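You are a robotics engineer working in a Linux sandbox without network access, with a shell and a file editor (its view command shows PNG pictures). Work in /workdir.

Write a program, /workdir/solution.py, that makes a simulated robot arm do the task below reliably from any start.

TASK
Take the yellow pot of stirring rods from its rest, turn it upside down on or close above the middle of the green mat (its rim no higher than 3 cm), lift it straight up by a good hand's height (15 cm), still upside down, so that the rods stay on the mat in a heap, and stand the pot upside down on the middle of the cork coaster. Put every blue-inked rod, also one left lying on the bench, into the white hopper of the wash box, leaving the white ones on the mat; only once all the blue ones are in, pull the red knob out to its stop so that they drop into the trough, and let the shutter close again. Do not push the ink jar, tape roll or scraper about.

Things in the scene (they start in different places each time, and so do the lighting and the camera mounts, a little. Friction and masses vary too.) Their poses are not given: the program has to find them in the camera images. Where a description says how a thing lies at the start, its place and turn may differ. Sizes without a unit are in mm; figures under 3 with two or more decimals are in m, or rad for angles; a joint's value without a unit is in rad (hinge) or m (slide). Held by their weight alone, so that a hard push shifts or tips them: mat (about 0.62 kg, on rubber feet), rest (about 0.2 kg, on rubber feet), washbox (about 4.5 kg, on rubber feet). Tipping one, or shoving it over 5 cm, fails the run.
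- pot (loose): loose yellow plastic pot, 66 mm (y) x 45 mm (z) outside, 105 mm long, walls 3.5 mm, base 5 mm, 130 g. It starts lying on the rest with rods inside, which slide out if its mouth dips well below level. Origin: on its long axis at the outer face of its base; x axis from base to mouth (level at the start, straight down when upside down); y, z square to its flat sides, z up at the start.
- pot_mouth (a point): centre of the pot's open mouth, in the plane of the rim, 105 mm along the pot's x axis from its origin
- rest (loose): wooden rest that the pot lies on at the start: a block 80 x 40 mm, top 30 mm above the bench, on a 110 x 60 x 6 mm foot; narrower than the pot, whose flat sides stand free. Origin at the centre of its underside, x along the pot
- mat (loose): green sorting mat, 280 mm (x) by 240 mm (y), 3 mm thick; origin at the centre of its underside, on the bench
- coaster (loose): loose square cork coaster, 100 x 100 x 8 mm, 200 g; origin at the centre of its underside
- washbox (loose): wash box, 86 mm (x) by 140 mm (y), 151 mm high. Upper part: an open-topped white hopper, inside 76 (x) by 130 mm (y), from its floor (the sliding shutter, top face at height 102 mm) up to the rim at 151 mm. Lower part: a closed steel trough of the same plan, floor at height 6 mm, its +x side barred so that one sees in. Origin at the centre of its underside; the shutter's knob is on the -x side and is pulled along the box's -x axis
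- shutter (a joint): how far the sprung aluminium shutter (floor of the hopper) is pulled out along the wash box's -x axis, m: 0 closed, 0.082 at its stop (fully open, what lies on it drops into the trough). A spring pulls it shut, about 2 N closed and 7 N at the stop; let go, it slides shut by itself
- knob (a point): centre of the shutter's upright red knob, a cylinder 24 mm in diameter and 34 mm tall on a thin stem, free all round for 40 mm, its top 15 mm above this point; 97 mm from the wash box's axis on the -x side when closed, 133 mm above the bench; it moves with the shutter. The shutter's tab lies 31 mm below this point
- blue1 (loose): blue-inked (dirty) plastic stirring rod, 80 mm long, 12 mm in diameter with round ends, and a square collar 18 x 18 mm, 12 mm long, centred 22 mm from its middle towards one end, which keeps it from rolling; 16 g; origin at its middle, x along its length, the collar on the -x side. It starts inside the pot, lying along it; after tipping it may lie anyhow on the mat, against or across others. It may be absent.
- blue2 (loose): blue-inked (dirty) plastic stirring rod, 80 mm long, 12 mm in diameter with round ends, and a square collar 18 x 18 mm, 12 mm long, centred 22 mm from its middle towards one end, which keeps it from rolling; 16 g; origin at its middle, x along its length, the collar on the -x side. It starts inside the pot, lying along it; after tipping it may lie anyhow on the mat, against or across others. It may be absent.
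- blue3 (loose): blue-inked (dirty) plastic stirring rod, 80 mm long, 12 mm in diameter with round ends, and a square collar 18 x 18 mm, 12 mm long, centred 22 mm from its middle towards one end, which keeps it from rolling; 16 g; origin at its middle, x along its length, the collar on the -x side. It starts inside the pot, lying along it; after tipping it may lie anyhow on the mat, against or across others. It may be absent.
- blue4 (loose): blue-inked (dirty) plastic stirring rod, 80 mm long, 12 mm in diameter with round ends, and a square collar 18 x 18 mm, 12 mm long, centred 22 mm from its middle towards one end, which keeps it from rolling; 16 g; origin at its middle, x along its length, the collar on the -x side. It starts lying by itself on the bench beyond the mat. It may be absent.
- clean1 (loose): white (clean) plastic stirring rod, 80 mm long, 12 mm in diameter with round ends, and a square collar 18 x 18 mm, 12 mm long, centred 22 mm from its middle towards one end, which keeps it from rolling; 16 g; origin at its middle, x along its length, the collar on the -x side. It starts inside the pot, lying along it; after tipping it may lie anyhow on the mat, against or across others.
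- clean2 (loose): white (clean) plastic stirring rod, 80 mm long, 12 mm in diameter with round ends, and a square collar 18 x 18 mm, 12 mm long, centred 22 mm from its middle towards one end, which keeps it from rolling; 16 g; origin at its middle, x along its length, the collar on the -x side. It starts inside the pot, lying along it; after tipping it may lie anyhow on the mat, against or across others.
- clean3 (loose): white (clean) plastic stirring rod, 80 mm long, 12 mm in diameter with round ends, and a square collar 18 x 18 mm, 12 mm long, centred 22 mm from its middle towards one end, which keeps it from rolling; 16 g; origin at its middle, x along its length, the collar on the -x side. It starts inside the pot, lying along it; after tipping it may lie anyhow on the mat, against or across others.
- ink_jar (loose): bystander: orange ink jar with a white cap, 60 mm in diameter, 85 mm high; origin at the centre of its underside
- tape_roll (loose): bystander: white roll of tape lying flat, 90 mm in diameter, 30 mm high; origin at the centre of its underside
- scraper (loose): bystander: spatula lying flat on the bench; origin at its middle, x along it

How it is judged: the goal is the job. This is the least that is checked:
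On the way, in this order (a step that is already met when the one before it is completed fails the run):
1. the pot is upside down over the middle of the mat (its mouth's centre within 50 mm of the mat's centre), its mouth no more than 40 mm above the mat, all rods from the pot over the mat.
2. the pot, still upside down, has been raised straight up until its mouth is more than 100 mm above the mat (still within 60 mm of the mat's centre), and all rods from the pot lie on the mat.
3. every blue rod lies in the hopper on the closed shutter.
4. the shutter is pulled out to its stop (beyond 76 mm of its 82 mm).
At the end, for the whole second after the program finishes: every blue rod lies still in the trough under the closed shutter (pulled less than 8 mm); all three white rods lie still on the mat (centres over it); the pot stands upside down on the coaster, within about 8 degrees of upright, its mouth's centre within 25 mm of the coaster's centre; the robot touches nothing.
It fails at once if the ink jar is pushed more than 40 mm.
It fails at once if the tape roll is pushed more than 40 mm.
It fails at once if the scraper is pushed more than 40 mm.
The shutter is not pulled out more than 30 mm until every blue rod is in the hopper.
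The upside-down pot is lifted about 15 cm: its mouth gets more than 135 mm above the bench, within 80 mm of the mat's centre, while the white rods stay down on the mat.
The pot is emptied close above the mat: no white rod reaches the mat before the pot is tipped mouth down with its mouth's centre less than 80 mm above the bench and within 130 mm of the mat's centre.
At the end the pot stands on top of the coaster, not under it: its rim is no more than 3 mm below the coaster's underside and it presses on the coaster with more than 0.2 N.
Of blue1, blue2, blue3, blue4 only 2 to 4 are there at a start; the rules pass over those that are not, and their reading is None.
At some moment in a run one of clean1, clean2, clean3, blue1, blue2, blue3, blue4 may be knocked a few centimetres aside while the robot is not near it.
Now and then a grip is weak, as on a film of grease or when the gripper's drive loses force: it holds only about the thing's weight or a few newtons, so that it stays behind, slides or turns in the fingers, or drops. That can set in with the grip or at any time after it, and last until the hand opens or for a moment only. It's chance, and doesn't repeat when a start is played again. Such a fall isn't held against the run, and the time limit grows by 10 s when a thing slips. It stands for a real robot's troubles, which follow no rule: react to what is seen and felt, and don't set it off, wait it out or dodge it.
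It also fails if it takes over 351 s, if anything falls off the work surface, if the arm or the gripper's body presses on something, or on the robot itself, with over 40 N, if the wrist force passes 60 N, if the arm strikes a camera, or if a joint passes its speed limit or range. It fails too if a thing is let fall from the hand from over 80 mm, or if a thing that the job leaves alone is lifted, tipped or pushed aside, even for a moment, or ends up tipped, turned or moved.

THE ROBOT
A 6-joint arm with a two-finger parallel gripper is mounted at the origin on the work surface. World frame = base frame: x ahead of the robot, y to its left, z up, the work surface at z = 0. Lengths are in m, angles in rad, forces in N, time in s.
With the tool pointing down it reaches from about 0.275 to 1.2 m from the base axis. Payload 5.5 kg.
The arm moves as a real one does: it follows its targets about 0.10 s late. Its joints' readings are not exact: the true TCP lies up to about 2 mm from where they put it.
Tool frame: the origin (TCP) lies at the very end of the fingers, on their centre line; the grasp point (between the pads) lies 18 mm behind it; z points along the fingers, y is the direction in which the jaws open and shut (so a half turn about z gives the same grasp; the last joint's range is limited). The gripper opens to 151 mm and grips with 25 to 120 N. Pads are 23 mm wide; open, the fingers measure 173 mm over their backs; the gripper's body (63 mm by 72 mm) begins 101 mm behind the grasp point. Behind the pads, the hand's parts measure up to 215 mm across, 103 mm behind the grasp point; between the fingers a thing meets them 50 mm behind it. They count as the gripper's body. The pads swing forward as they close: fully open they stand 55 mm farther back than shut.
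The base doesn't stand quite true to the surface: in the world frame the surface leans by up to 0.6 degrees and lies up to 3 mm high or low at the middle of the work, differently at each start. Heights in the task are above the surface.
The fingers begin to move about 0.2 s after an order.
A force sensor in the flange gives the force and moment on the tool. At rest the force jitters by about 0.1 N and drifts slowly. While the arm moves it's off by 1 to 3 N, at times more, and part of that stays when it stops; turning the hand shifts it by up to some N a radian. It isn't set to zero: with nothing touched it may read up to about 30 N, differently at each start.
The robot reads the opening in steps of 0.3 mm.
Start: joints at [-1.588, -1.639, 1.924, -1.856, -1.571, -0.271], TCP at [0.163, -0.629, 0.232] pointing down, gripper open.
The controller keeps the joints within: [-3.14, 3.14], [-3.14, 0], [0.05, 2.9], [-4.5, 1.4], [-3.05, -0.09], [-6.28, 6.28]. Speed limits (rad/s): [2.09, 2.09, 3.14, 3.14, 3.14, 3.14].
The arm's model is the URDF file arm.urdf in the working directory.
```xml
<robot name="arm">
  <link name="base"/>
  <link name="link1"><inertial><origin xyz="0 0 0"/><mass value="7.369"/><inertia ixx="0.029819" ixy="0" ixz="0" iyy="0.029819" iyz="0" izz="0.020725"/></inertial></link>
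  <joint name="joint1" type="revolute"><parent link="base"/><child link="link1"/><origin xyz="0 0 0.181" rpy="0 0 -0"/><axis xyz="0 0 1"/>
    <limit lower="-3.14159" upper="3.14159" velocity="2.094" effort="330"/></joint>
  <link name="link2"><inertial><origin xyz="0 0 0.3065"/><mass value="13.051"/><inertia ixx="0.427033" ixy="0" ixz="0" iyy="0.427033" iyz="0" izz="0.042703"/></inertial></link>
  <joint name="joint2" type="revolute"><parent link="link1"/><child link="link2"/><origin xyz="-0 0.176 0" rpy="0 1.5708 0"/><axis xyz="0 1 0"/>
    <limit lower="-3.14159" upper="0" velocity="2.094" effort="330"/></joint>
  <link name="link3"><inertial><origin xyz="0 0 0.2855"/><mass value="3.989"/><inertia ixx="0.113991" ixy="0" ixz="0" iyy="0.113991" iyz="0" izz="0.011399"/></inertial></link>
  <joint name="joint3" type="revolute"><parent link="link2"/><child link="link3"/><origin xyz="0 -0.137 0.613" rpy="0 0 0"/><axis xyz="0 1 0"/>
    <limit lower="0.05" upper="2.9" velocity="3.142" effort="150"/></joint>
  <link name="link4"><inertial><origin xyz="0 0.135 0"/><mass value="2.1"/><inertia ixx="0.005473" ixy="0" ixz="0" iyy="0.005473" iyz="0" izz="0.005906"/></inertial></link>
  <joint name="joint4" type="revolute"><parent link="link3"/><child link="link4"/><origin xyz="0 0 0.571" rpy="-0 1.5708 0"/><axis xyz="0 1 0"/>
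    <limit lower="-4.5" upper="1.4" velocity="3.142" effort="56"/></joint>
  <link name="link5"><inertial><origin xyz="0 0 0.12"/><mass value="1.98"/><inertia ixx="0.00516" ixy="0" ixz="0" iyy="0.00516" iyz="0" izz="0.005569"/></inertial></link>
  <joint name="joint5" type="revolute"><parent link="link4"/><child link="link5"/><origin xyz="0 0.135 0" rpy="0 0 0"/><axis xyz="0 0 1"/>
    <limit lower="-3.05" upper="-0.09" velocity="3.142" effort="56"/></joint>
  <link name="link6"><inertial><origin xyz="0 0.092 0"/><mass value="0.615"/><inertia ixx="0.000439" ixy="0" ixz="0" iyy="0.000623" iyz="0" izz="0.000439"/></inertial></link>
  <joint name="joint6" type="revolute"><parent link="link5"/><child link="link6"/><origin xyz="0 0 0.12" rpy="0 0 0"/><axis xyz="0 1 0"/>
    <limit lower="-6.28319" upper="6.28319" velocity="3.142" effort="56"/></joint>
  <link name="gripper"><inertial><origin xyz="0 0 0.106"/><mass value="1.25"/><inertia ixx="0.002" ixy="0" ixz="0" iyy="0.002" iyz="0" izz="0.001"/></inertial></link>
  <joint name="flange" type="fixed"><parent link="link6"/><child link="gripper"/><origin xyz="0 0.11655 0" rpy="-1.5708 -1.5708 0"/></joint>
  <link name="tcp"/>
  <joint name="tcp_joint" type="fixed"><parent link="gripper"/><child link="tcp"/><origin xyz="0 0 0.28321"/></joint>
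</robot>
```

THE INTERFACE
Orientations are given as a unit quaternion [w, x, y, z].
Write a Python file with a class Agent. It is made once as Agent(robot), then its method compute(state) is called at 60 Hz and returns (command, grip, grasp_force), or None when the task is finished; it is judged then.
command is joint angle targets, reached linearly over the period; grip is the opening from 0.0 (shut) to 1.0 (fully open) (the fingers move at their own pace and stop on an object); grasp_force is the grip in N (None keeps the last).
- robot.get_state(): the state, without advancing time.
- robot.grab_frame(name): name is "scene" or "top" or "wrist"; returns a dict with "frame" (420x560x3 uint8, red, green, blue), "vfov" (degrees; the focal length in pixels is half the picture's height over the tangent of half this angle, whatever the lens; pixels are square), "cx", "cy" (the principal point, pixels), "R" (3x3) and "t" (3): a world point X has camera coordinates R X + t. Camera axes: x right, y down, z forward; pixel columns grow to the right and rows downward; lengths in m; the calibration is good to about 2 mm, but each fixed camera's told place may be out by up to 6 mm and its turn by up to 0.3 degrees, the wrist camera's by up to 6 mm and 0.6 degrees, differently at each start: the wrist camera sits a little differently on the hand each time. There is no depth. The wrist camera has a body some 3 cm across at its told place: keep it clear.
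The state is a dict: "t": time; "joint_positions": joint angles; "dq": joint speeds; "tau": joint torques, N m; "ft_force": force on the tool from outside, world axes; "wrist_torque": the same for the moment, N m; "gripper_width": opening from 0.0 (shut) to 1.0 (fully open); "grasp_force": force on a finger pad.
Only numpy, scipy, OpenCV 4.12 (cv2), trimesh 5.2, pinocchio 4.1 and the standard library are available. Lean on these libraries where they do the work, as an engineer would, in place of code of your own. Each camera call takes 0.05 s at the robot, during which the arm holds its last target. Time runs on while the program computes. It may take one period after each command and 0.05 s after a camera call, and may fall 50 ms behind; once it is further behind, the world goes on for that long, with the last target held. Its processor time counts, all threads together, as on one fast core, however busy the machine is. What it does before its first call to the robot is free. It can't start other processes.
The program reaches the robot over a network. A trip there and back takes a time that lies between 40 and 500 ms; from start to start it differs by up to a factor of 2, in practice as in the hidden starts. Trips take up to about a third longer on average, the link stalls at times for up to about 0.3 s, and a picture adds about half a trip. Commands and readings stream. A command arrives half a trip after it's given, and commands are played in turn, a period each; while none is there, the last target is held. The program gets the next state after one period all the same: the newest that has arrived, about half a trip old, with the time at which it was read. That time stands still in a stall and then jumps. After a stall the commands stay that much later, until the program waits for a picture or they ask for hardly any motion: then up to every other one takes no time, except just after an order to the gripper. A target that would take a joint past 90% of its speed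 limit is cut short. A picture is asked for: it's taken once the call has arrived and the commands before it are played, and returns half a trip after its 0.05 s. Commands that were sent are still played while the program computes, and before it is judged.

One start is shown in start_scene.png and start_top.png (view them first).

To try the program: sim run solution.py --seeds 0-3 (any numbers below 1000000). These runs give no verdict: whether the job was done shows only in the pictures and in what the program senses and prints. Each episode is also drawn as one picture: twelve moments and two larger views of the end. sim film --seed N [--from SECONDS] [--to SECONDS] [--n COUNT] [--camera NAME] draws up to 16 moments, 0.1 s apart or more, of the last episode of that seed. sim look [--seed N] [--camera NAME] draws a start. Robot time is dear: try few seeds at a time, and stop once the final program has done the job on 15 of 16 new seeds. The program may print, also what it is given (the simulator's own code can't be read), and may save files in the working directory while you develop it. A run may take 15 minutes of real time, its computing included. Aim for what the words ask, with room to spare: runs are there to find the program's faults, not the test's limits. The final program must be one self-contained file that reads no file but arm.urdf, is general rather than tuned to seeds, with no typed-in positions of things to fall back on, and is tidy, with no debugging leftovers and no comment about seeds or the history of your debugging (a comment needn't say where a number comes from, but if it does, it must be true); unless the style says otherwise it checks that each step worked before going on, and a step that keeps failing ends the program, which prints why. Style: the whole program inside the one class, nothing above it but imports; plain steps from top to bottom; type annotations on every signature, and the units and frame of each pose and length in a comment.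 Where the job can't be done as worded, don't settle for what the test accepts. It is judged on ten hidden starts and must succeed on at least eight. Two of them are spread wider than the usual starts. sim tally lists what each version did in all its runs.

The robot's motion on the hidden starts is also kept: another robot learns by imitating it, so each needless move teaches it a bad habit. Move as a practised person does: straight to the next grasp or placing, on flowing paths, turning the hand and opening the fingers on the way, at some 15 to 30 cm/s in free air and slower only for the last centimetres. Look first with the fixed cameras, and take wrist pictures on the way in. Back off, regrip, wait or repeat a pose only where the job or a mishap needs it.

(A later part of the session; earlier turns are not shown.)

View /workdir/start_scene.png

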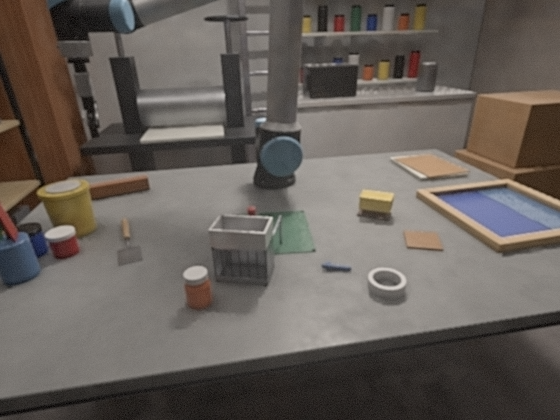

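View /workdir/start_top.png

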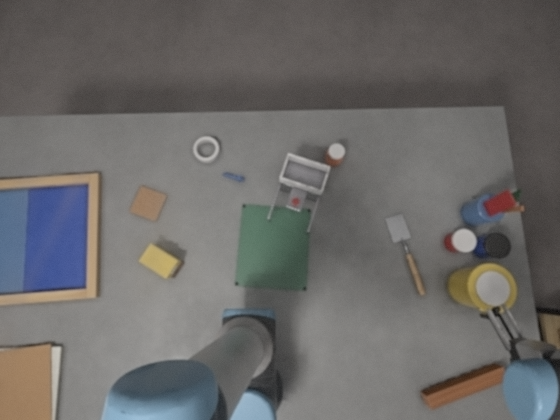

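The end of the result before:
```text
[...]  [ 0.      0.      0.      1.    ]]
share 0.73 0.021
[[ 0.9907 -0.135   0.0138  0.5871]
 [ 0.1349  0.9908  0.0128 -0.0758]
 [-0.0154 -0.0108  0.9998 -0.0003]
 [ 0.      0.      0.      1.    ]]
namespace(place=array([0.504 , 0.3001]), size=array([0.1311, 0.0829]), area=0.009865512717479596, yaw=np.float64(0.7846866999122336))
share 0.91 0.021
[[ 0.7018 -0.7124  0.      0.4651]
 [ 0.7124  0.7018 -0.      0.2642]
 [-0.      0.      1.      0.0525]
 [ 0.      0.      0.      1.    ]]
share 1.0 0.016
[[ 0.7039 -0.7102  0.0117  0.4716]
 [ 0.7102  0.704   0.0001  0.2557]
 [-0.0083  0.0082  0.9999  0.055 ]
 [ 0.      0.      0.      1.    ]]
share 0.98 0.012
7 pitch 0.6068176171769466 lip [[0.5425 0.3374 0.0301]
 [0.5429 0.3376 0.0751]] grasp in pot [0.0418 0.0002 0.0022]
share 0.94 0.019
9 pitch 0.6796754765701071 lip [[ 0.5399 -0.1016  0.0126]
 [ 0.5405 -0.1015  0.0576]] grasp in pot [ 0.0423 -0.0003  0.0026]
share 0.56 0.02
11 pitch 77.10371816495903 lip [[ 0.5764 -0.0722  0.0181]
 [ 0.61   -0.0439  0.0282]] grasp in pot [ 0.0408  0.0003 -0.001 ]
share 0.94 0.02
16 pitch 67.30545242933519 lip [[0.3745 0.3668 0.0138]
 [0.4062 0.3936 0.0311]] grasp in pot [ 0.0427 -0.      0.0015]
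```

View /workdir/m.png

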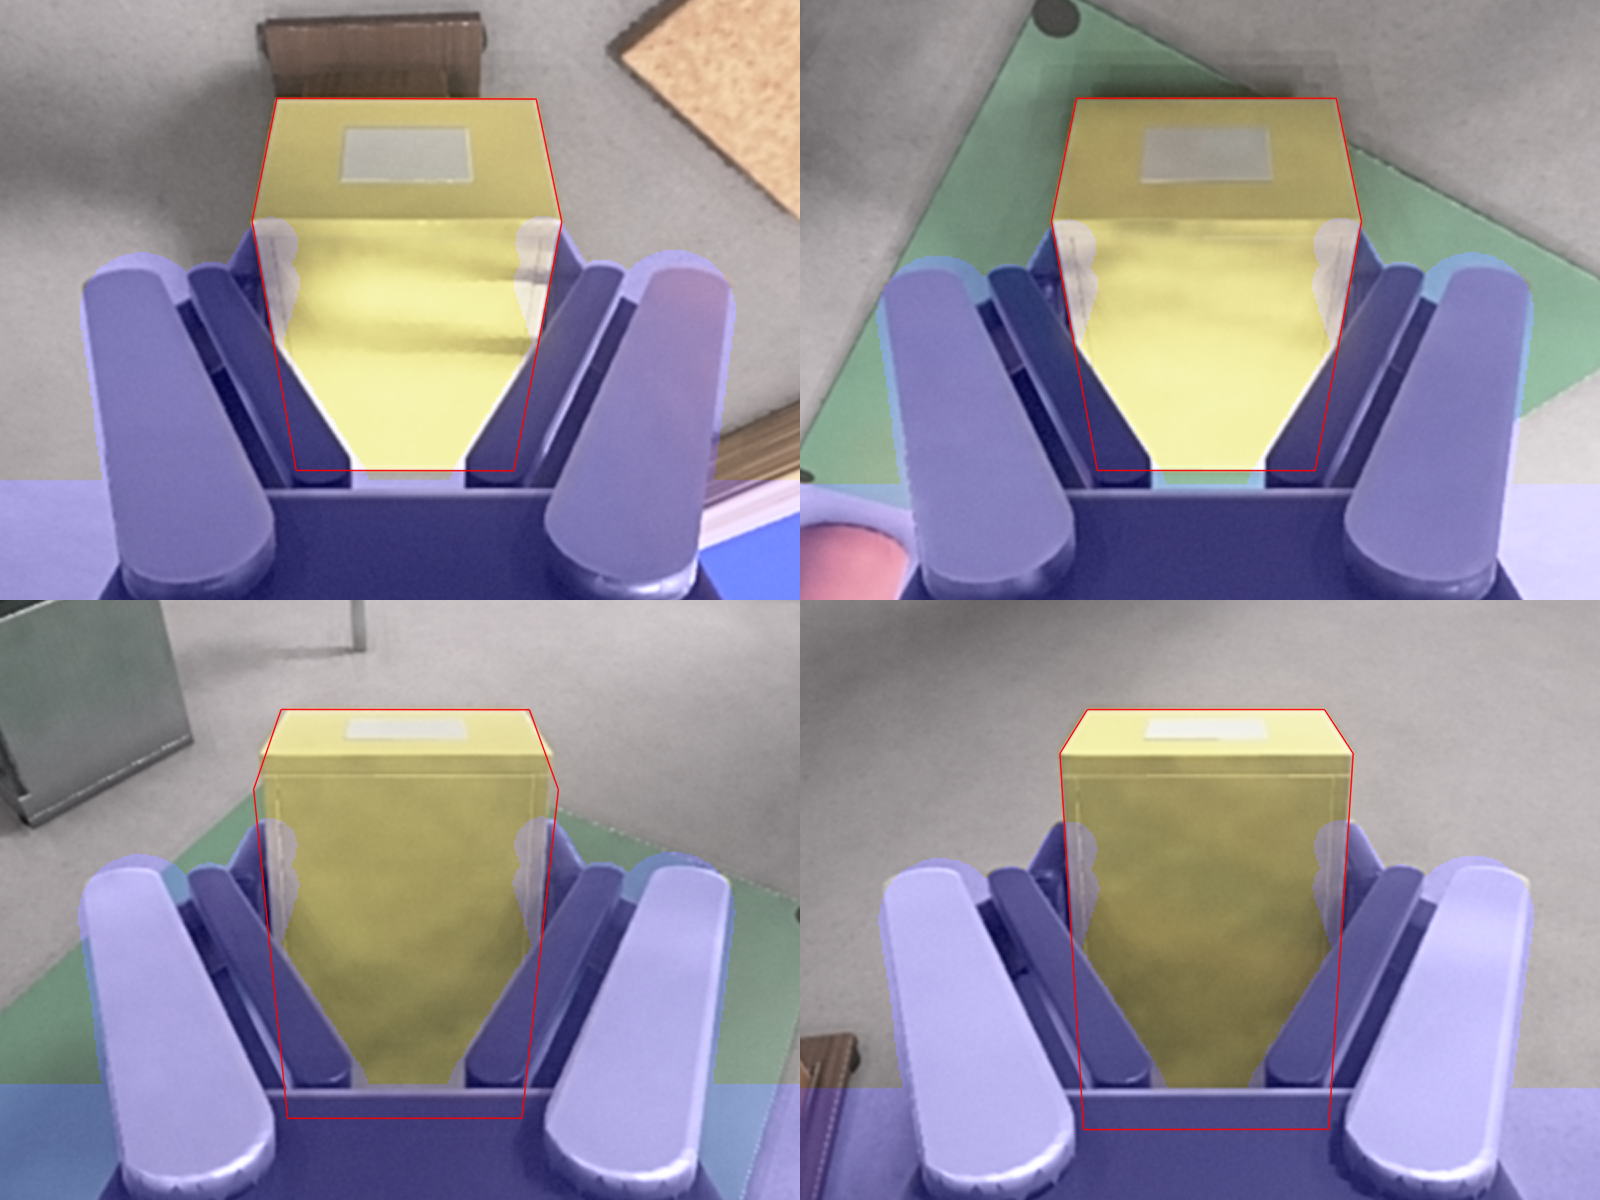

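```bash
cd /workdir; cat > dev/p_main.py <<'E'
    class Failure(Exception):
        """A step has failed for good."""

    class Slip(Exception):
        """The thing in the hand has been lost."""

    def __init__(self, robot: Any) -> None:
        cv2.setNumThreads(1)
        self.robot = robot
        self.model = pin.buildModelFromUrdf("arm.urdf")
        self.data = self.model.createData()
        self.tcp = self.model.getFrameId("tcp")
        self.state: dict[str, Any] = {}
        self.joints, self.pose = np.zeros(6), np.zeros(5)  # the last command, and its hand pose
        self.grip, self.force = self.FULL_OPENING, 25.0  # ordered opening (m) and grip (N)
        self.held_width: float | None = None  # m, opening on the thing being carried
        self.load = np.zeros((0, 3))  # m, tool frame: points of the thing being carried
        self.bench = np.zeros(3)  # the bench is the plane z = a x + b y + c
        self.camera_error = {name: np.eye(4) for name in ("top", "scene", "wrist")}
        self.places: dict[str, np.ndarray] = {}  # placements of things, by name
        self.pot_box = self.POT  # the pot's box, with y along the jaws
        self.pot_in_hand = np.eye(4)  # the pot's frame in the tool frame
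        self.steps = self.job()

    def compute(self, state: dict[str, Any]) -> tuple[np.ndarray, float, float] | None:
        """Advance the job by one control period."""
        self.state = state
        try:
            next(self.steps)
        except StopIteration:
            return None
        except self.Failure as failure:
            print(f"Stopped at {state['t']:.1f} s: {failure}.")
            return None
        return self.joints, self.grip / self.FULL_OPENING, self.force

    def require(self, condition: Any, why: str) -> None:
        """End the program, saying why, unless the condition holds."""
        if not condition:
            raise self.Failure(why)

    def job(self) -> Step:
        """The whole task, step by step."""
        self.survey()
        yield from self.measure_mat()
        yield from self.empty_pot_and_put_it_down()
        yield from self.put_blue_rods_in_hopper()
        yield from self.work_shutter()
        print("Done: the blue rods are in the trough and the pot stands on the coaster.")

    # ------------------------------------------------------------------ where things are

    def survey(self) -> None:
        """Calibrate the wrist camera and find everything roughly, before moving."""
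        self.joints = np.array(self.state["joint_positions"])
        tool = self.tool_at(self.joints)
        self.pose = np.r_[tool[:3, 3], self.yaw_of(-tool[:3, 0]), 0.0]
        self.calibrate_wrist_camera()
        self.overview = self.look("top")
        self.find_things(self.overview)

    def find_things(self, view: SimpleNamespace) -> None:
        """Place the things on the bench from a view of the top camera."""
        flat = [0.01, 0.01, 1e-4, 1e-4, 1e-4, 0.1]
        for name, colour, least, box in (("mat", self.GREEN, 0.13, self.MAT),
                                         ("coaster", self.CORK, 0.22, self.COASTER)):
            patch = self.best_patch(view, colour, least, box[1, 2], 2 * box[1, :2], name)
            self.places[name], _ = self.fit(view, self.tint(view, colour), self.corners(box),
                                            self.on_bench(*patch.place, patch.yaw), flat, 4)
        patch = self.best_patch(view, self.YELLOW, 0.25, 0.06, (0.125, 0.078), "pot")
        yaw = self.nearest_angle(patch.yaw, self.yaw_of(patch.place), np.pi)
        on_rest = self.placement([-self.POT[1, 0] / 2, 0, self.REST[1, 2] + self.POT[1, 2]])
        self.places["pot"], _ = self.fit(view, self.tint(view, self.YELLOW), self.corners(self.POT),
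                                         self.on_bench(*patch.place, yaw) @ on_rest, flat, 4)
        self.places["rest"] = self.places["pot"] @ np.linalg.inv(on_rest)
        self.places["box"] = self.find_wash_box(view)
        around = self.places["mat"][:2, 3]
        self.places["tape"] = self.find_white_ring(view, [around], 0.45, 0.038, 0.03, (0.02, 0.054))
        jars = [patch.place for patch in self.patches(view, self.ORANGE, 0.3, 0.05)
                if 0.03 < patch.size[0] < 0.1 and np.linalg.norm(patch.place - around) < 0.5]
        self.places["jar"] = self.find_white_ring(view, jars, 0.045, 0.02, 0.085, (0.038,))

    def whiteness(self, view: SimpleNamespace) -> np.ndarray:
        """An image that is high where the view is bright and colourless."""
        return np.log(view.rgb.min(2) + 20) - np.maximum(view.hsv[..., 1] - 0.15, 0)

    def find_wash_box(self, view: SimpleNamespace) -> np.ndarray:
        """The wash box's placement: a red knob with the hopper's white rim beside it."""
        knobs = [patch.place for patch in self.patches(view, self.RED, 0.22, self.KNOB[2] + 0.01)
                 if 0.012 < patch.size[0] < 0.05]
        self.require(knobs, "the red knob is not to be seen")
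        loop = np.array([[-1, -1], [1, -1], [1, 1], [-1, 1], [-1, -1]])
        rims = [np.linspace(loop[:-1] * half, loop[1:] * half, 12, False).reshape(-1, 2)
                for half in self.HOPPER[1, :2] - 0.0025 + np.array([[0], [0.009], [-0.009]])]
        rims = np.dstack([rims, np.full((3, 48), self.HOPPER[1, 2])])
        tries = [self.on_bench(*knob, yaw) @ self.placement([shift - self.KNOB[0], 0, 0])
                 for knob in knobs for yaw in np.radians(np.arange(0, 360, 2))
                 for shift in (-0.003, 0, 0.003)]
        pixels = self.project(view, np.array([self.apply(box, rims) for box in tries]))
        white = self.sample(self.whiteness(view), pixels)
        ridge = np.clip(2 * white[:, 0] - white[:, 1] - white[:, 2], -0.3, 0.5).mean(1)
        self.require(ridge.max() > 0.15, "the hopper is not to be seen")
        return tries[ridge.argmax()]

    def find_white_ring(self, view: SimpleNamespace, near: Sequence[np.ndarray], within: float,
                        radius: float, height: float, dark: Sequence[float]) -> np.ndarray:
        """The placement of the round thing that is white at `radius` and darker at radii `dark`.

        It is sought `height` above the bench, `within` some distance of the places `near` (m).
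        """
        self.require(len(near), "a bystander is not to be seen")
        steps = np.arange(-within, within, 0.005)
        grid = np.dstack(np.meshgrid(steps, steps, [0.0])).reshape(len(steps), -1, 3)
        centres = np.vstack([grid + self.on_bench(*place)[:3, 3] for place in near])
        white = self.sample(self.whiteness(view), self.project(view, centres + height * self.UP))
        offsets = np.hypot(*np.meshgrid(*[np.arange(-12, 13) * 0.005] * 2))
        rings = [(np.abs(offsets - ring) < 0.004).astype(np.float32) for ring in (radius, *dark)]
        means = [cv2.filter2D(white, -1, ring / ring.sum()) for ring in rings]
        score = means[0] - np.max(means[1:], 0)
        return self.on_bench(*centres.reshape(-1, 3)[score.argmax(), :2])

    def measure_mat(self) -> Step:
        """On the way to the pot, measure the mat; that gives the bench and corrects the top view."""
        rough = self.places["mat"]
        yaw = self.nearest_angle(self.yaw_of(self.places["pot"][:3, 0]), self.pose[3])
        yaw = (2 * yaw + self.pose[3]) / 3
        pose = np.r_[rough[:3, 3] + 0.03 * self.heading(yaw) + 0.24 * self.UP, yaw, 0.0]
        yield from self.move([(pose, self.FAST)])
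        yield from self.settle()
        view = self.look("wrist")
        spread = [0.01, 0.01, 0.004, 0.006, 0.006, 0.03]
        mat, _ = self.fit(view, self.tint(view, self.GREEN), self.corners(self.MAT), rough, spread, 20)
        dot = self.circle(0.0055, 0.0, 8)[::-1]
        dots = np.vstack([self.MAT_DOT * [x, y, 1] + dot for x in (-1, 1) for y in (-1, 1)])
        numbers = np.arange(len(dots)).reshape(4, -1)
        edges = np.c_[numbers.ravel(), np.roll(numbers, -1, 1).ravel()]
        level = self.placement(mat[:3, 3], [0, 0, self.yaw_of(mat[:3, 0])])
        mat, share = self.fit(view, 1 - view.hsv[..., 2] / 150, dots, level, spread, 5, edges)
        self.require(share > 0.4, "the wrist camera does not see the mat")
        slope = -mat[:2, 2] / mat[2, 2]
        self.bench = np.r_[slope, mat[2, 3] - slope @ mat[:2, 3]]
        error = self.placement(self.overview.camera[:3, :3].T @ (mat - rough)[:3, 3])
        self.camera_error["top"], self.overview.camera = error, self.overview.camera @ error
        self.find_things(self.overview)
        self.places["mat"] = mat

E
cat > dev/p_mot.py <<'E'
    # ------------------------------------------------------------------ moving

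    def clearance(self, pose: np.ndarray, opening: float, joints: np.ndarray | None = None,
                  ignore: Sequence[str] = ()) -> float:
        """The least gap (m) between the things on the bench and the hand, its load and wrist."""
        centres, radii = self.finger_balls(opening)
        centres = self.apply(self.hand_placement(pose),
                             np.vstack([centres, self.HAND_BALLS[:, :3], self.load]))
        radii = np.r_[radii, self.HAND_BALLS[:, 3], np.full(len(self.load), 0.006)]
        if joints is not None:
            self.tool_at(joints)
            centres = np.vstack([centres] + [self.data.oMi[k].translation for k in (4, 5, 6)])
            radii = np.r_[radii, [0.075] * 3]
        return float((self.distance_to_things(centres, ignore) - radii).min())

    def distance_to_things(self, points: np.ndarray, ignore: Sequence[str] = ()) -> np.ndarray:
        """Distance (m) of world points from the nearest thing that stands on the bench."""
        boxes = [("box", self.HOPPER), ("box", self.RAILS), ("box", self.KNOB_BOX),
                 ("rest", self.REST), ("pot", self.pot_box)]
        gaps = [self.box_distance(self.apply(np.linalg.inv(self.places[name]), points), box)
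                for name, box in boxes if name not in ignore]
        for name, radius, height in (("jar", 0.03, 0.085), ("tape", 0.045, 0.03)):
            apart = points - self.places[name][:3, 3]
            side_view = np.stack([np.hypot(apart[..., 0], apart[..., 1]), apart[..., 2]], -1)
            gaps.append(self.box_distance(side_view, np.array([[-1, -1], [radius, height]])))
        return np.min(gaps, 0)

    def reach(self, poses: Sequence[np.ndarray]) -> list[np.ndarray] | None:
        """The joint angles along a series of hand poses; None if one is out of reach."""
        path = [self.joints]
        for pose in poses:
            path.append(self.solve(pose, path[-1]))
            if path[-1] is None:
                return None
        return path[1:]

    @staticmethod
    def between(first: np.ndarray, last: np.ndarray, step: float = 0.02) -> np.ndarray:
        """Hand poses on the straight way after `first` up to `last`, about `step` (m) apart."""
        length = max(np.linalg.norm((last - first)[:3]), 0.15 * np.abs(last - first)[3:].max())
        return np.linspace(first, last, int(length / step) + 2)[1:]

    def route(self, start: np.ndarray, goal: np.ndarray, ignore: Sequence[str] = ()) -> Legs:
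        """Legs from `start` to `goal` through free air: straight, or arched over what is between."""
        opening = self.held_width or max(self.grip, self.opening())
        wanted = min(0.025, *(0.9 * self.clearance(pose, opening, None, ignore)
                              for pose in (start, goal)))
        top = max(start[2], goal[2])
        for rise, part in ((None, 0), (0, 0.5), (0, 0.25), (0, 0), (0.04, 0.25), (0.04, 0), (0.1, 0)):
            vias = []
            if rise is not None:
                vias = [np.r_[via[:2], top + rise, via[3:]] for via in
                        (start + part * (goal - start), goal + part * (start - goal))]
                if rise == 0:
                    vias = [vias[int(start[2] > goal[2])]]
            ends = [start, *vias, goal]
            if all(self.clearance(pose, opening, None, ignore) >= wanted
                   for first, last in zip(ends, ends[1:]) for pose in self.between(first, last, 0.03)):
                break
        return [(pose, self.FAST) for pose in ends[1:]]

    def command(self, pose: np.ndarray) -> Step:
        """Order one hand pose for one period."""
        joints = self.solve(pose, self.joints, 0.08)
        self.require(joints is not None, "the arm cannot reach the next pose")
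        self.joints, self.pose = joints, pose
        yield

    def move(self, legs: Legs, blend: float = 0.4) -> Step:
        """Flow through hand poses, each reached at its speed (m/s), with corners rounded.

        `blend` (s) is the time taken to change speed. Raises Slip, after braking, if the thing
        being carried is lost on the way.
        """
        poses, times, joints = [self.pose], [0.0], self.joints
        for goal, speed in legs:
            for pose in self.between(poses[-1], goal):
                last, joints = joints, self.solve(pose, joints, 0.08)
                self.require(joints is not None, "the arm cannot reach the next pose")
                change = pose - poses[-1]
                times.append(times[-1] + max(np.linalg.norm(change[:3]) / speed, 1e-4,
                                             np.abs(change[3:]).max() / self.TURN_SPEED,
                                             np.max(np.abs(joints - last) / self.JOINT_SPEED)))
                poses.append(pose)
        window = np.hanning(int(blend * self.RATE) + 2)[1:-1]
        ticks = np.arange(1 - len(window), times[-1] * self.RATE + len(window)) / self.RATE
        path = np.column_stack([np.interp(ticks, times, axis) for axis in np.transpose(poses)])
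        tick, lost = 0, False
        while tick + len(window) <= len(path):
            yield from self.command(window @ path[tick:tick + len(window)] / window.sum())
            tick += 1
            if self.held_width and not lost and self.opening() < self.held_width - 0.008:
                lost, path = True, path[:tick + len(window)]
                path = np.pad(path, ((0, len(window)), (0, 0)), "edge")
        if lost:
            raise self.Slip

    def wait(self, seconds: float) -> Step:
        """Hold still."""
        for _ in range(round(seconds * self.RATE)):
            yield

    def settle(self) -> Step:
        """Wait until the readings show that the arm has arrived."""
        for _ in range(self.RATE):
            if np.abs(self.state["joint_positions"] - self.joints).max() < 0.002:
                return
            yield

    def creep(self, goal: np.ndarray, speed: float, limit: float) -> Step:
        """Go slowly (m/s) to a pose; stop and return True if the hand meets `limit` (N) more."""
        start, forces = self.pose, []
        way = (goal - start)[:3]
        for pose in np.linspace(start, goal, int(np.linalg.norm(way) / speed * self.RATE) + 2)[1:]:
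            yield from self.command(pose)
            forces.append(-self.state["ft_force"] @ way / np.linalg.norm(way))
            if forces[-1] - np.median(forces[-40:]) > limit:
                here = self.tool_at(self.state["joint_positions"])[:3, 3]
                yield from self.command(np.r_[here - 0.001 * way / np.linalg.norm(way), pose[3:]])
                return True
        return False

    def close_fingers(self, force: float) -> Step:
        """Grip with some force (N) and return the opening (m) once the fingers have stopped."""
        self.grip, self.force = 0.0, force
        start, openings = self.opening(), []
        for _ in range(3 * self.RATE):
            yield
            openings.append(self.opening())
            stopped = len(openings) > 6 and np.ptp(openings[-6:]) < 0.0004
            if stopped and (openings[-1] < start - 0.002 or self.state["grasp_force"] > force / 2):
                break
        return self.opening()

    def open_fingers(self, opening: float) -> Step:
        """Let go, and wait until the fingers are nearly at some opening (m)."""
        self.grip, self.held_width, self.load = opening, None, np.zeros((0, 3))
        halfway = (self.opening() + opening) / 2
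        for _ in range(2 * self.RATE):
            yield
            if self.opening() >= halfway:
                return

E
cat > dev/p_pot.py <<'E'
    # ------------------------------------------------------------------ the pot

    def empty_pot_and_put_it_down(self) -> Step:
        """Take the pot, empty it on the mat and stand it on the coaster."""
        yield from self.take_pot()
        yield from self.turn_pot_over()
        yield from self.stand_pot_on_coaster()

    def pot_grasp(self, back: float = 0.0) -> np.ndarray:
        """The hand pose that grips the pot's sides at its centre of mass, drawn `back` (m)."""
        pot = self.places["pot"]
        yaw = self.nearest_angle(self.yaw_of(pot[:3, 1]) - np.pi / 2, self.pose[3])
        pads = np.array([0, 0, -self.PAD_CENTRE - self.setback(2 * self.pot_box[1, 1]) + back])
        return self.hand_pose(pads, self.apply(pot, np.array([0.047, 0, 0.004])), yaw, self.POT_LEAN)

    def take_pot(self) -> Step:
        """Come in from behind the pot's base, measure it from near, and grip it."""
        self.grip = 2 * self.pot_box[1, 1] + 0.032
        yield from self.move(self.route(self.pose, self.shifted(self.pot_grasp(0.05), 0.06)))
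        yield from self.settle()
        view = self.look("wrist")
        self.places["pot"], share = self.fit(
            view, self.tint(view, self.YELLOW), self.corners(self.pot_box), self.places["pot"],
            [0.008, 0.008, 0.003, 0.01, 0.01, 0.05], 20)
        self.require(share > 0.5, "the wrist camera does not see the pot")
        yield from self.move([(self.pot_grasp(0.03), 0.2), (self.pot_grasp(), 0.1)])
        width = yield from self.close_fingers(60.0)
        self.held_width = width
        self.pot_in_hand = np.linalg.inv(self.hand_placement(self.pose)) @ self.places["pot"]
        self.load = self.apply(self.pot_in_hand, self.corners(self.pot_box))

    def pot_pose(self, point: np.ndarray, place: np.ndarray, yaw: float, dip: float) -> np.ndarray:
        """The hand pose that puts `point` (m, pot frame) at `place`, the mouth dipped by `dip`."""
        level = np.arctan2(self.pot_in_hand[2, 0], -self.pot_in_hand[0, 0])
        return self.hand_pose(self.apply(self.pot_in_hand, point), place, yaw, level - dip)

    def pouring_poses(self, yaw: float) -> list[np.ndarray]:
        """Hand poses that turn the pot about its lower lip, from level to upside down."""
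        lip = np.array([self.pot_box[1, 0], 0.0, self.pot_box[0, 2]])
        middle = self.apply(self.places["mat"], self.MAT[1] * self.UP)
        return [self.pot_pose(lip, middle - np.interp(dip, *self.BACK) * self.heading(yaw) + np.interp(dip, *self.HIGH) * self.UP, yaw, np.radians(dip))
                for dip in np.linspace(0, 90, 13)]

    def best_yaw(self, poses_at: Callable[[float], list[np.ndarray]],
                 cost_of: Callable[[float], float]) -> float:
        """The cheapest yaw at which the arm can take a series of poses with room to spare."""
        best, lowest = None, np.inf
        yaws = self.pose[3] + np.radians(np.arange(-150, 151, 10))
        for cost, yaw in sorted((cost_of(yaw), yaw) for yaw in yaws):
            if cost >= lowest:
                break
            poses = poses_at(yaw)
            path = self.reach(poses)
            if path is not None:
                gap = min(self.clearance(pose, self.held_width, joints, ["pot"])
                          for pose, joints in zip(poses[::2], path[::2]))
                cost += 100 * max(0.025 - gap, 0)
                if gap > 0.005 and cost < lowest:
                    best, lowest = yaw, cost
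        self.require(best is not None, "there is no room for the hand with the pot")
        return best

    def measure_pot_in_hand(self) -> None:
        """Find how the pot sits between the fingers now; raise Slip if it is not there."""
        view, tool = self.look("wrist"), self.hand_placement(self.pose)
        pads = self.placement([0, 0, -self.PAD_CENTRE - self.setback(self.held_width)])
        yellow, fits = self.tint(view, self.YELLOW), []
        for turn in (0.0, 0.25, -0.25, 0.5, -0.5):
            guess = tool @ pads @ self.placement([0, 0, 0], [0, turn, 0]) @ np.linalg.inv(pads)
            fits.append(self.fit(view, yellow, self.corners(self.pot_box), guess @ self.pot_in_hand,
                                 [0.004, 0.003, 0.004, 0.01, 0.08, 0.01], 16))
            if fits[-1][1] > 0.8:
                break
        pot, share = fits[int(np.argmax([share for _, share in fits]))]
        if share < 0.55:
            raise self.Slip
        self.pot_in_hand = np.linalg.inv(tool) @ pot
        self.load = self.apply(self.pot_in_hand, self.corners(self.pot_box))

    def pouring_cost(self, yaw: float) -> float:
        """Prefer little turning, and much mat ahead of the mouth for the rods to slide on."""
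        ahead = np.abs(self.heading(yaw) @ self.places["mat"][:3, :2]) + 1e-6
        return abs(yaw - self.pose[3]) + 25 * max(0.15 - np.min(self.MAT[1, :2] / ahead), 0)

    def turn_pot_over(self) -> Step:
        """Carry the pot level to the mat, turn it over low down, and lift it straight up."""
        yaw = self.best_yaw(self.pouring_poses, self.pouring_cost)
        lifted, over = self.shifted(self.pose, 0.035), self.shifted(self.pouring_poses(yaw)[0], 0.03)
        yield from self.move([(lifted, 0.15), *self.route(lifted, over, ["pot", "rest"])])
        yield from self.settle()
        self.measure_pot_in_hand()
        poses = self.pouring_poses(yaw)
        yield from self.move([(pose, 0.15) for pose in poses], 0.3)
        yield from self.wait(0.3)
        yield from self.move([(self.shifted(self.pose, 0.15), 0.18)])
        yield from self.settle()
        self.measure_pot_in_hand()

    def coaster_poses(self, yaw: float) -> list[np.ndarray]:
        """Hand poses that stand the pot on the coaster, from 6 cm above it, and draw back."""
        middle = self.apply(self.places["coaster"], self.COASTER[1] * self.UP)
        down = self.pot_pose(self.pot_box[1] * [1, 0, 0], middle, yaw, np.pi / 2)
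        return [self.shifted(down, 0.06), self.shifted(down, 0.004), down]

    def turning_cost(self, yaw: float) -> float:
        """Prefer little turning."""
        return abs(yaw - self.pose[3])

    def stand_pot_on_coaster(self) -> Step:
        """Lower the upside-down pot on the coaster until it is felt to stand, and let go."""
        over, near, down = self.coaster_poses(self.best_yaw(self.coaster_poses, self.turning_cost))
        yield from self.move([*self.route(self.pose, over, ["pot"]),
                              (self.shifted(down, 0.015), 0.2), (near, 0.06)])
        yield from self.creep(self.shifted(down, -0.005), 0.01, 2.5)
        self.places["pot"] = self.hand_placement(self.pose) @ self.pot_in_hand
        yield from self.open_fingers(self.held_width + 0.03)

E
python - <<'E'
s=open('/workdir/dev/p_head.py').read()
s=s.replace('''
    RATE = 60''','''    Legs = list[tuple[np.ndarray, float]]  # hand poses, each with the speed (m/s) towards it

    FAST = 0.28  # m/s in free air
    TURN_SPEED = 1.5  # rad/s of the hand
    RATE = 60''')
s=s.replace('''    # Hue and its''','''    # Balls that fill the gripper's body and the wrist camera: x, y, z, radius in m, tool frame.
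    HAND_BALLS = np.array([[0, 0, -0.15, 0.038], [0, 0, -0.19, 0.046], [0, 0, -0.23, 0.046],
                           [0, 0, -0.28, 0.05], [0, 0, -0.33, 0.055], [0.08, 0, -0.223, 0.028]])

    # Hue and its''')
s=s.rstrip('\n')+'''
    KNOB_BOX = KNOB + np.array([[-0.012, -0.012, -0.031], [0.012, 0.012, 0.015]])
    MAT_DOT = np.array([0.1335, 0.1144, 0.003])  # m, mat frame: the black dot in one corner
    POT_LEAN = np.radians(20)  # of the fingers towards the mouth when they take the lying pot
    BACK = ([0, 90], [0.05, 0.05])
    HIGH = ([0, 50, 90], [0.02, 0.02, 0.025])

'''
open('/workdir/dev/p_head.py','w').write(s)
s=open('/workdir/dev/p_geo.py').read()
s=s.replace('''joints: np.ndarray) -> np.ndarray | None:
        """The joint angles near `joints` that give a hand pose; None if they are out of range."""''','''joints: np.ndarray, slack: float = 0.0) -> np.ndarray | None:
        """The joint angles near `joints` for a hand pose; None if `slack` (rad) out of range."""''')
s=s.replace('''                inside = np.all((self.JOINT_LOW < joints) & (joints < self.JOINT_HIGH))
                return joints if inside else None''','''                beyond = np.maximum(self.JOINT_LOW - joints, joints - self.JOINT_HIGH).max()
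                return joints if beyond < slack else None''')
open('/workdir/dev/p_geo.py','w').write(s)
E
cat > dev/rec.py <<'E'

import pickle as _pk, time as _tm, inspect as _in
_Base=Agent
class Agent(_Base):
    def __init__(s,robot):
        s.out=open(f'data/r_{_tm.time()*1000:.0f}.pkl','wb'); print(s.out.name)
        class R:
            def grab_frame(_,n):
                f=robot.grab_frame(n); g=dict(f,name=n,tag=_in.currentframe().f_back.f_back.f_code.co_name,q=s.joints.copy(),p=s.pose.copy(),st=s.state,
                    ctx=dict(places=s.places,bench=s.bench,camera_error=s.camera_error,pot_in_hand=s.pot_in_hand,pot_box=s.pot_box))
                _pk.dump(('f',g),s.out); return f
        _Base.__init__(s,R())
    def compute(s,st):
        r=_Base.compute(s,st)
        g=s.steps; names=[]
        while g is not None and g.gi_frame is not None: names.append(g.gi_code.co_name); g=g.gi_yieldfrom
        _pk.dump(('s',st,s.joints,s.grip,s.pose,names),s.out); s.out.flush()
        return r
    def say(s,*a): print(f"{s.state['t']:.1f}",*a)
    def measure_pot_in_hand(s):
        _Base.measure_pot_in_hand(s); H=s.pot_in_hand; s.say('inhand',np.degrees(np.arctan2(H[2,0],-H[0,0])).round(1),(H[:3,3]*1e3).round(1),'yaw',np.degrees(s.pose[3]).round())
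    def creep(s,goal,*a,**k):
        p=s.pose; r=yield from _Base.creep(s,goal,*a,**k); s.say('creep',r,'went',(np.linalg.norm((s.pose-p)[:3])*1e3).round(1),'of',(np.linalg.norm((goal-p)[:3])*1e3).round(1)); return r
E
cat > dev/x_heap.py <<'E'
    def put_blue_rods_in_hopper(s):
        m=s.places['mat'][:3,3]; b=s.shifted(s.pose,0.02,0.06); s.grip=.09
        yaw=s.pourdir; c=m+.06*s.heading(yaw)
        g=np.r_[c+.06*s.heading(yaw)+[0,0,.14],yaw,0]
        yield from s.move([(b,.15),*s.route(b,g)]); yield from s.settle(); s.look('wrist'); s.look('top'); s.grip=.03
        yield from s.move([(np.r_[c+.04*s.heading(yaw+1.)+[0,0,.07],yaw+1.,0],.28)]); yield from s.settle(); s.look('wrist')
    def work_shutter(s): yield
    def turn_pot_over(s):
        yield from _Base.turn_pot_over(s); s.pourdir=s.pose[3]
E
cat > dev/mk.sh <<'E'
cd /workdir; cat dev/p_head.py dev/p_main.py dev/p_pot.py $(ls dev/p_rods.py dev/p_shut.py 2>/dev/null) dev/p_mot.py dev/p_vis.py dev/p_geo.py | sed -e :a -e '/^\n*$/{$d;N;ba' -e '}' > solution.py; cat solution.py dev/rec.py $1 > dev/run.py
E
sh dev/mk.sh dev/x_heap.py
cat > dev/t2.py <<'E'
import sys; sys.path.insert(0,'.')
from k import *
import solution,time
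S,F=load(glob.glob('data/p1*')[0])
class R:
    def grab_frame(s,n): return s.f
a=solution.Agent(R()); a.state=F[2]['st']; ims=[]
for i in range(40):
    f=dict(F[2]); f['frame']=cv2.imread(f'data/top/{i}.png')[:,:,::-1].copy(); a.robot.f=f; v=a.look('top'); t=time.time()
    try: a.find_things(v)
    except Exception as e: print(i,repr(e))
    P=a.places; C=a.corners
    ims.append(draw(a,v,[a.apply(P['mat'],C(a.MAT)),a.apply(P['pot'],C(a.POT)),a.apply(P['coaster'],C(a.COASTER)),a.apply(P['box'],C(a.HOPPER)[1::2]),a.apply(P['jar'],a.circle(.03,.085)),a.apply(P['tape'],a.circle(.045,.03))],k=1,crop=(80,110,440,330)))
print(time.time()-t); sheet(ims,5)
E
python dev/t2.py
```

View /workdir/m.png

```text
4 Failure('a bystander is not to be seen')
13 Failure('a bystander is not to be seen')
14 Failure('a bystander is not to be seen')
19 Failure('a bystander is not to be seen')
21 Failure('a bystander is not to be seen')
34 Failure('a bystander is not to be seen')
36 Failure('a bystander is not to be seen')
38 Failure('a bystander is not to be seen')
0.22042322158813477
```

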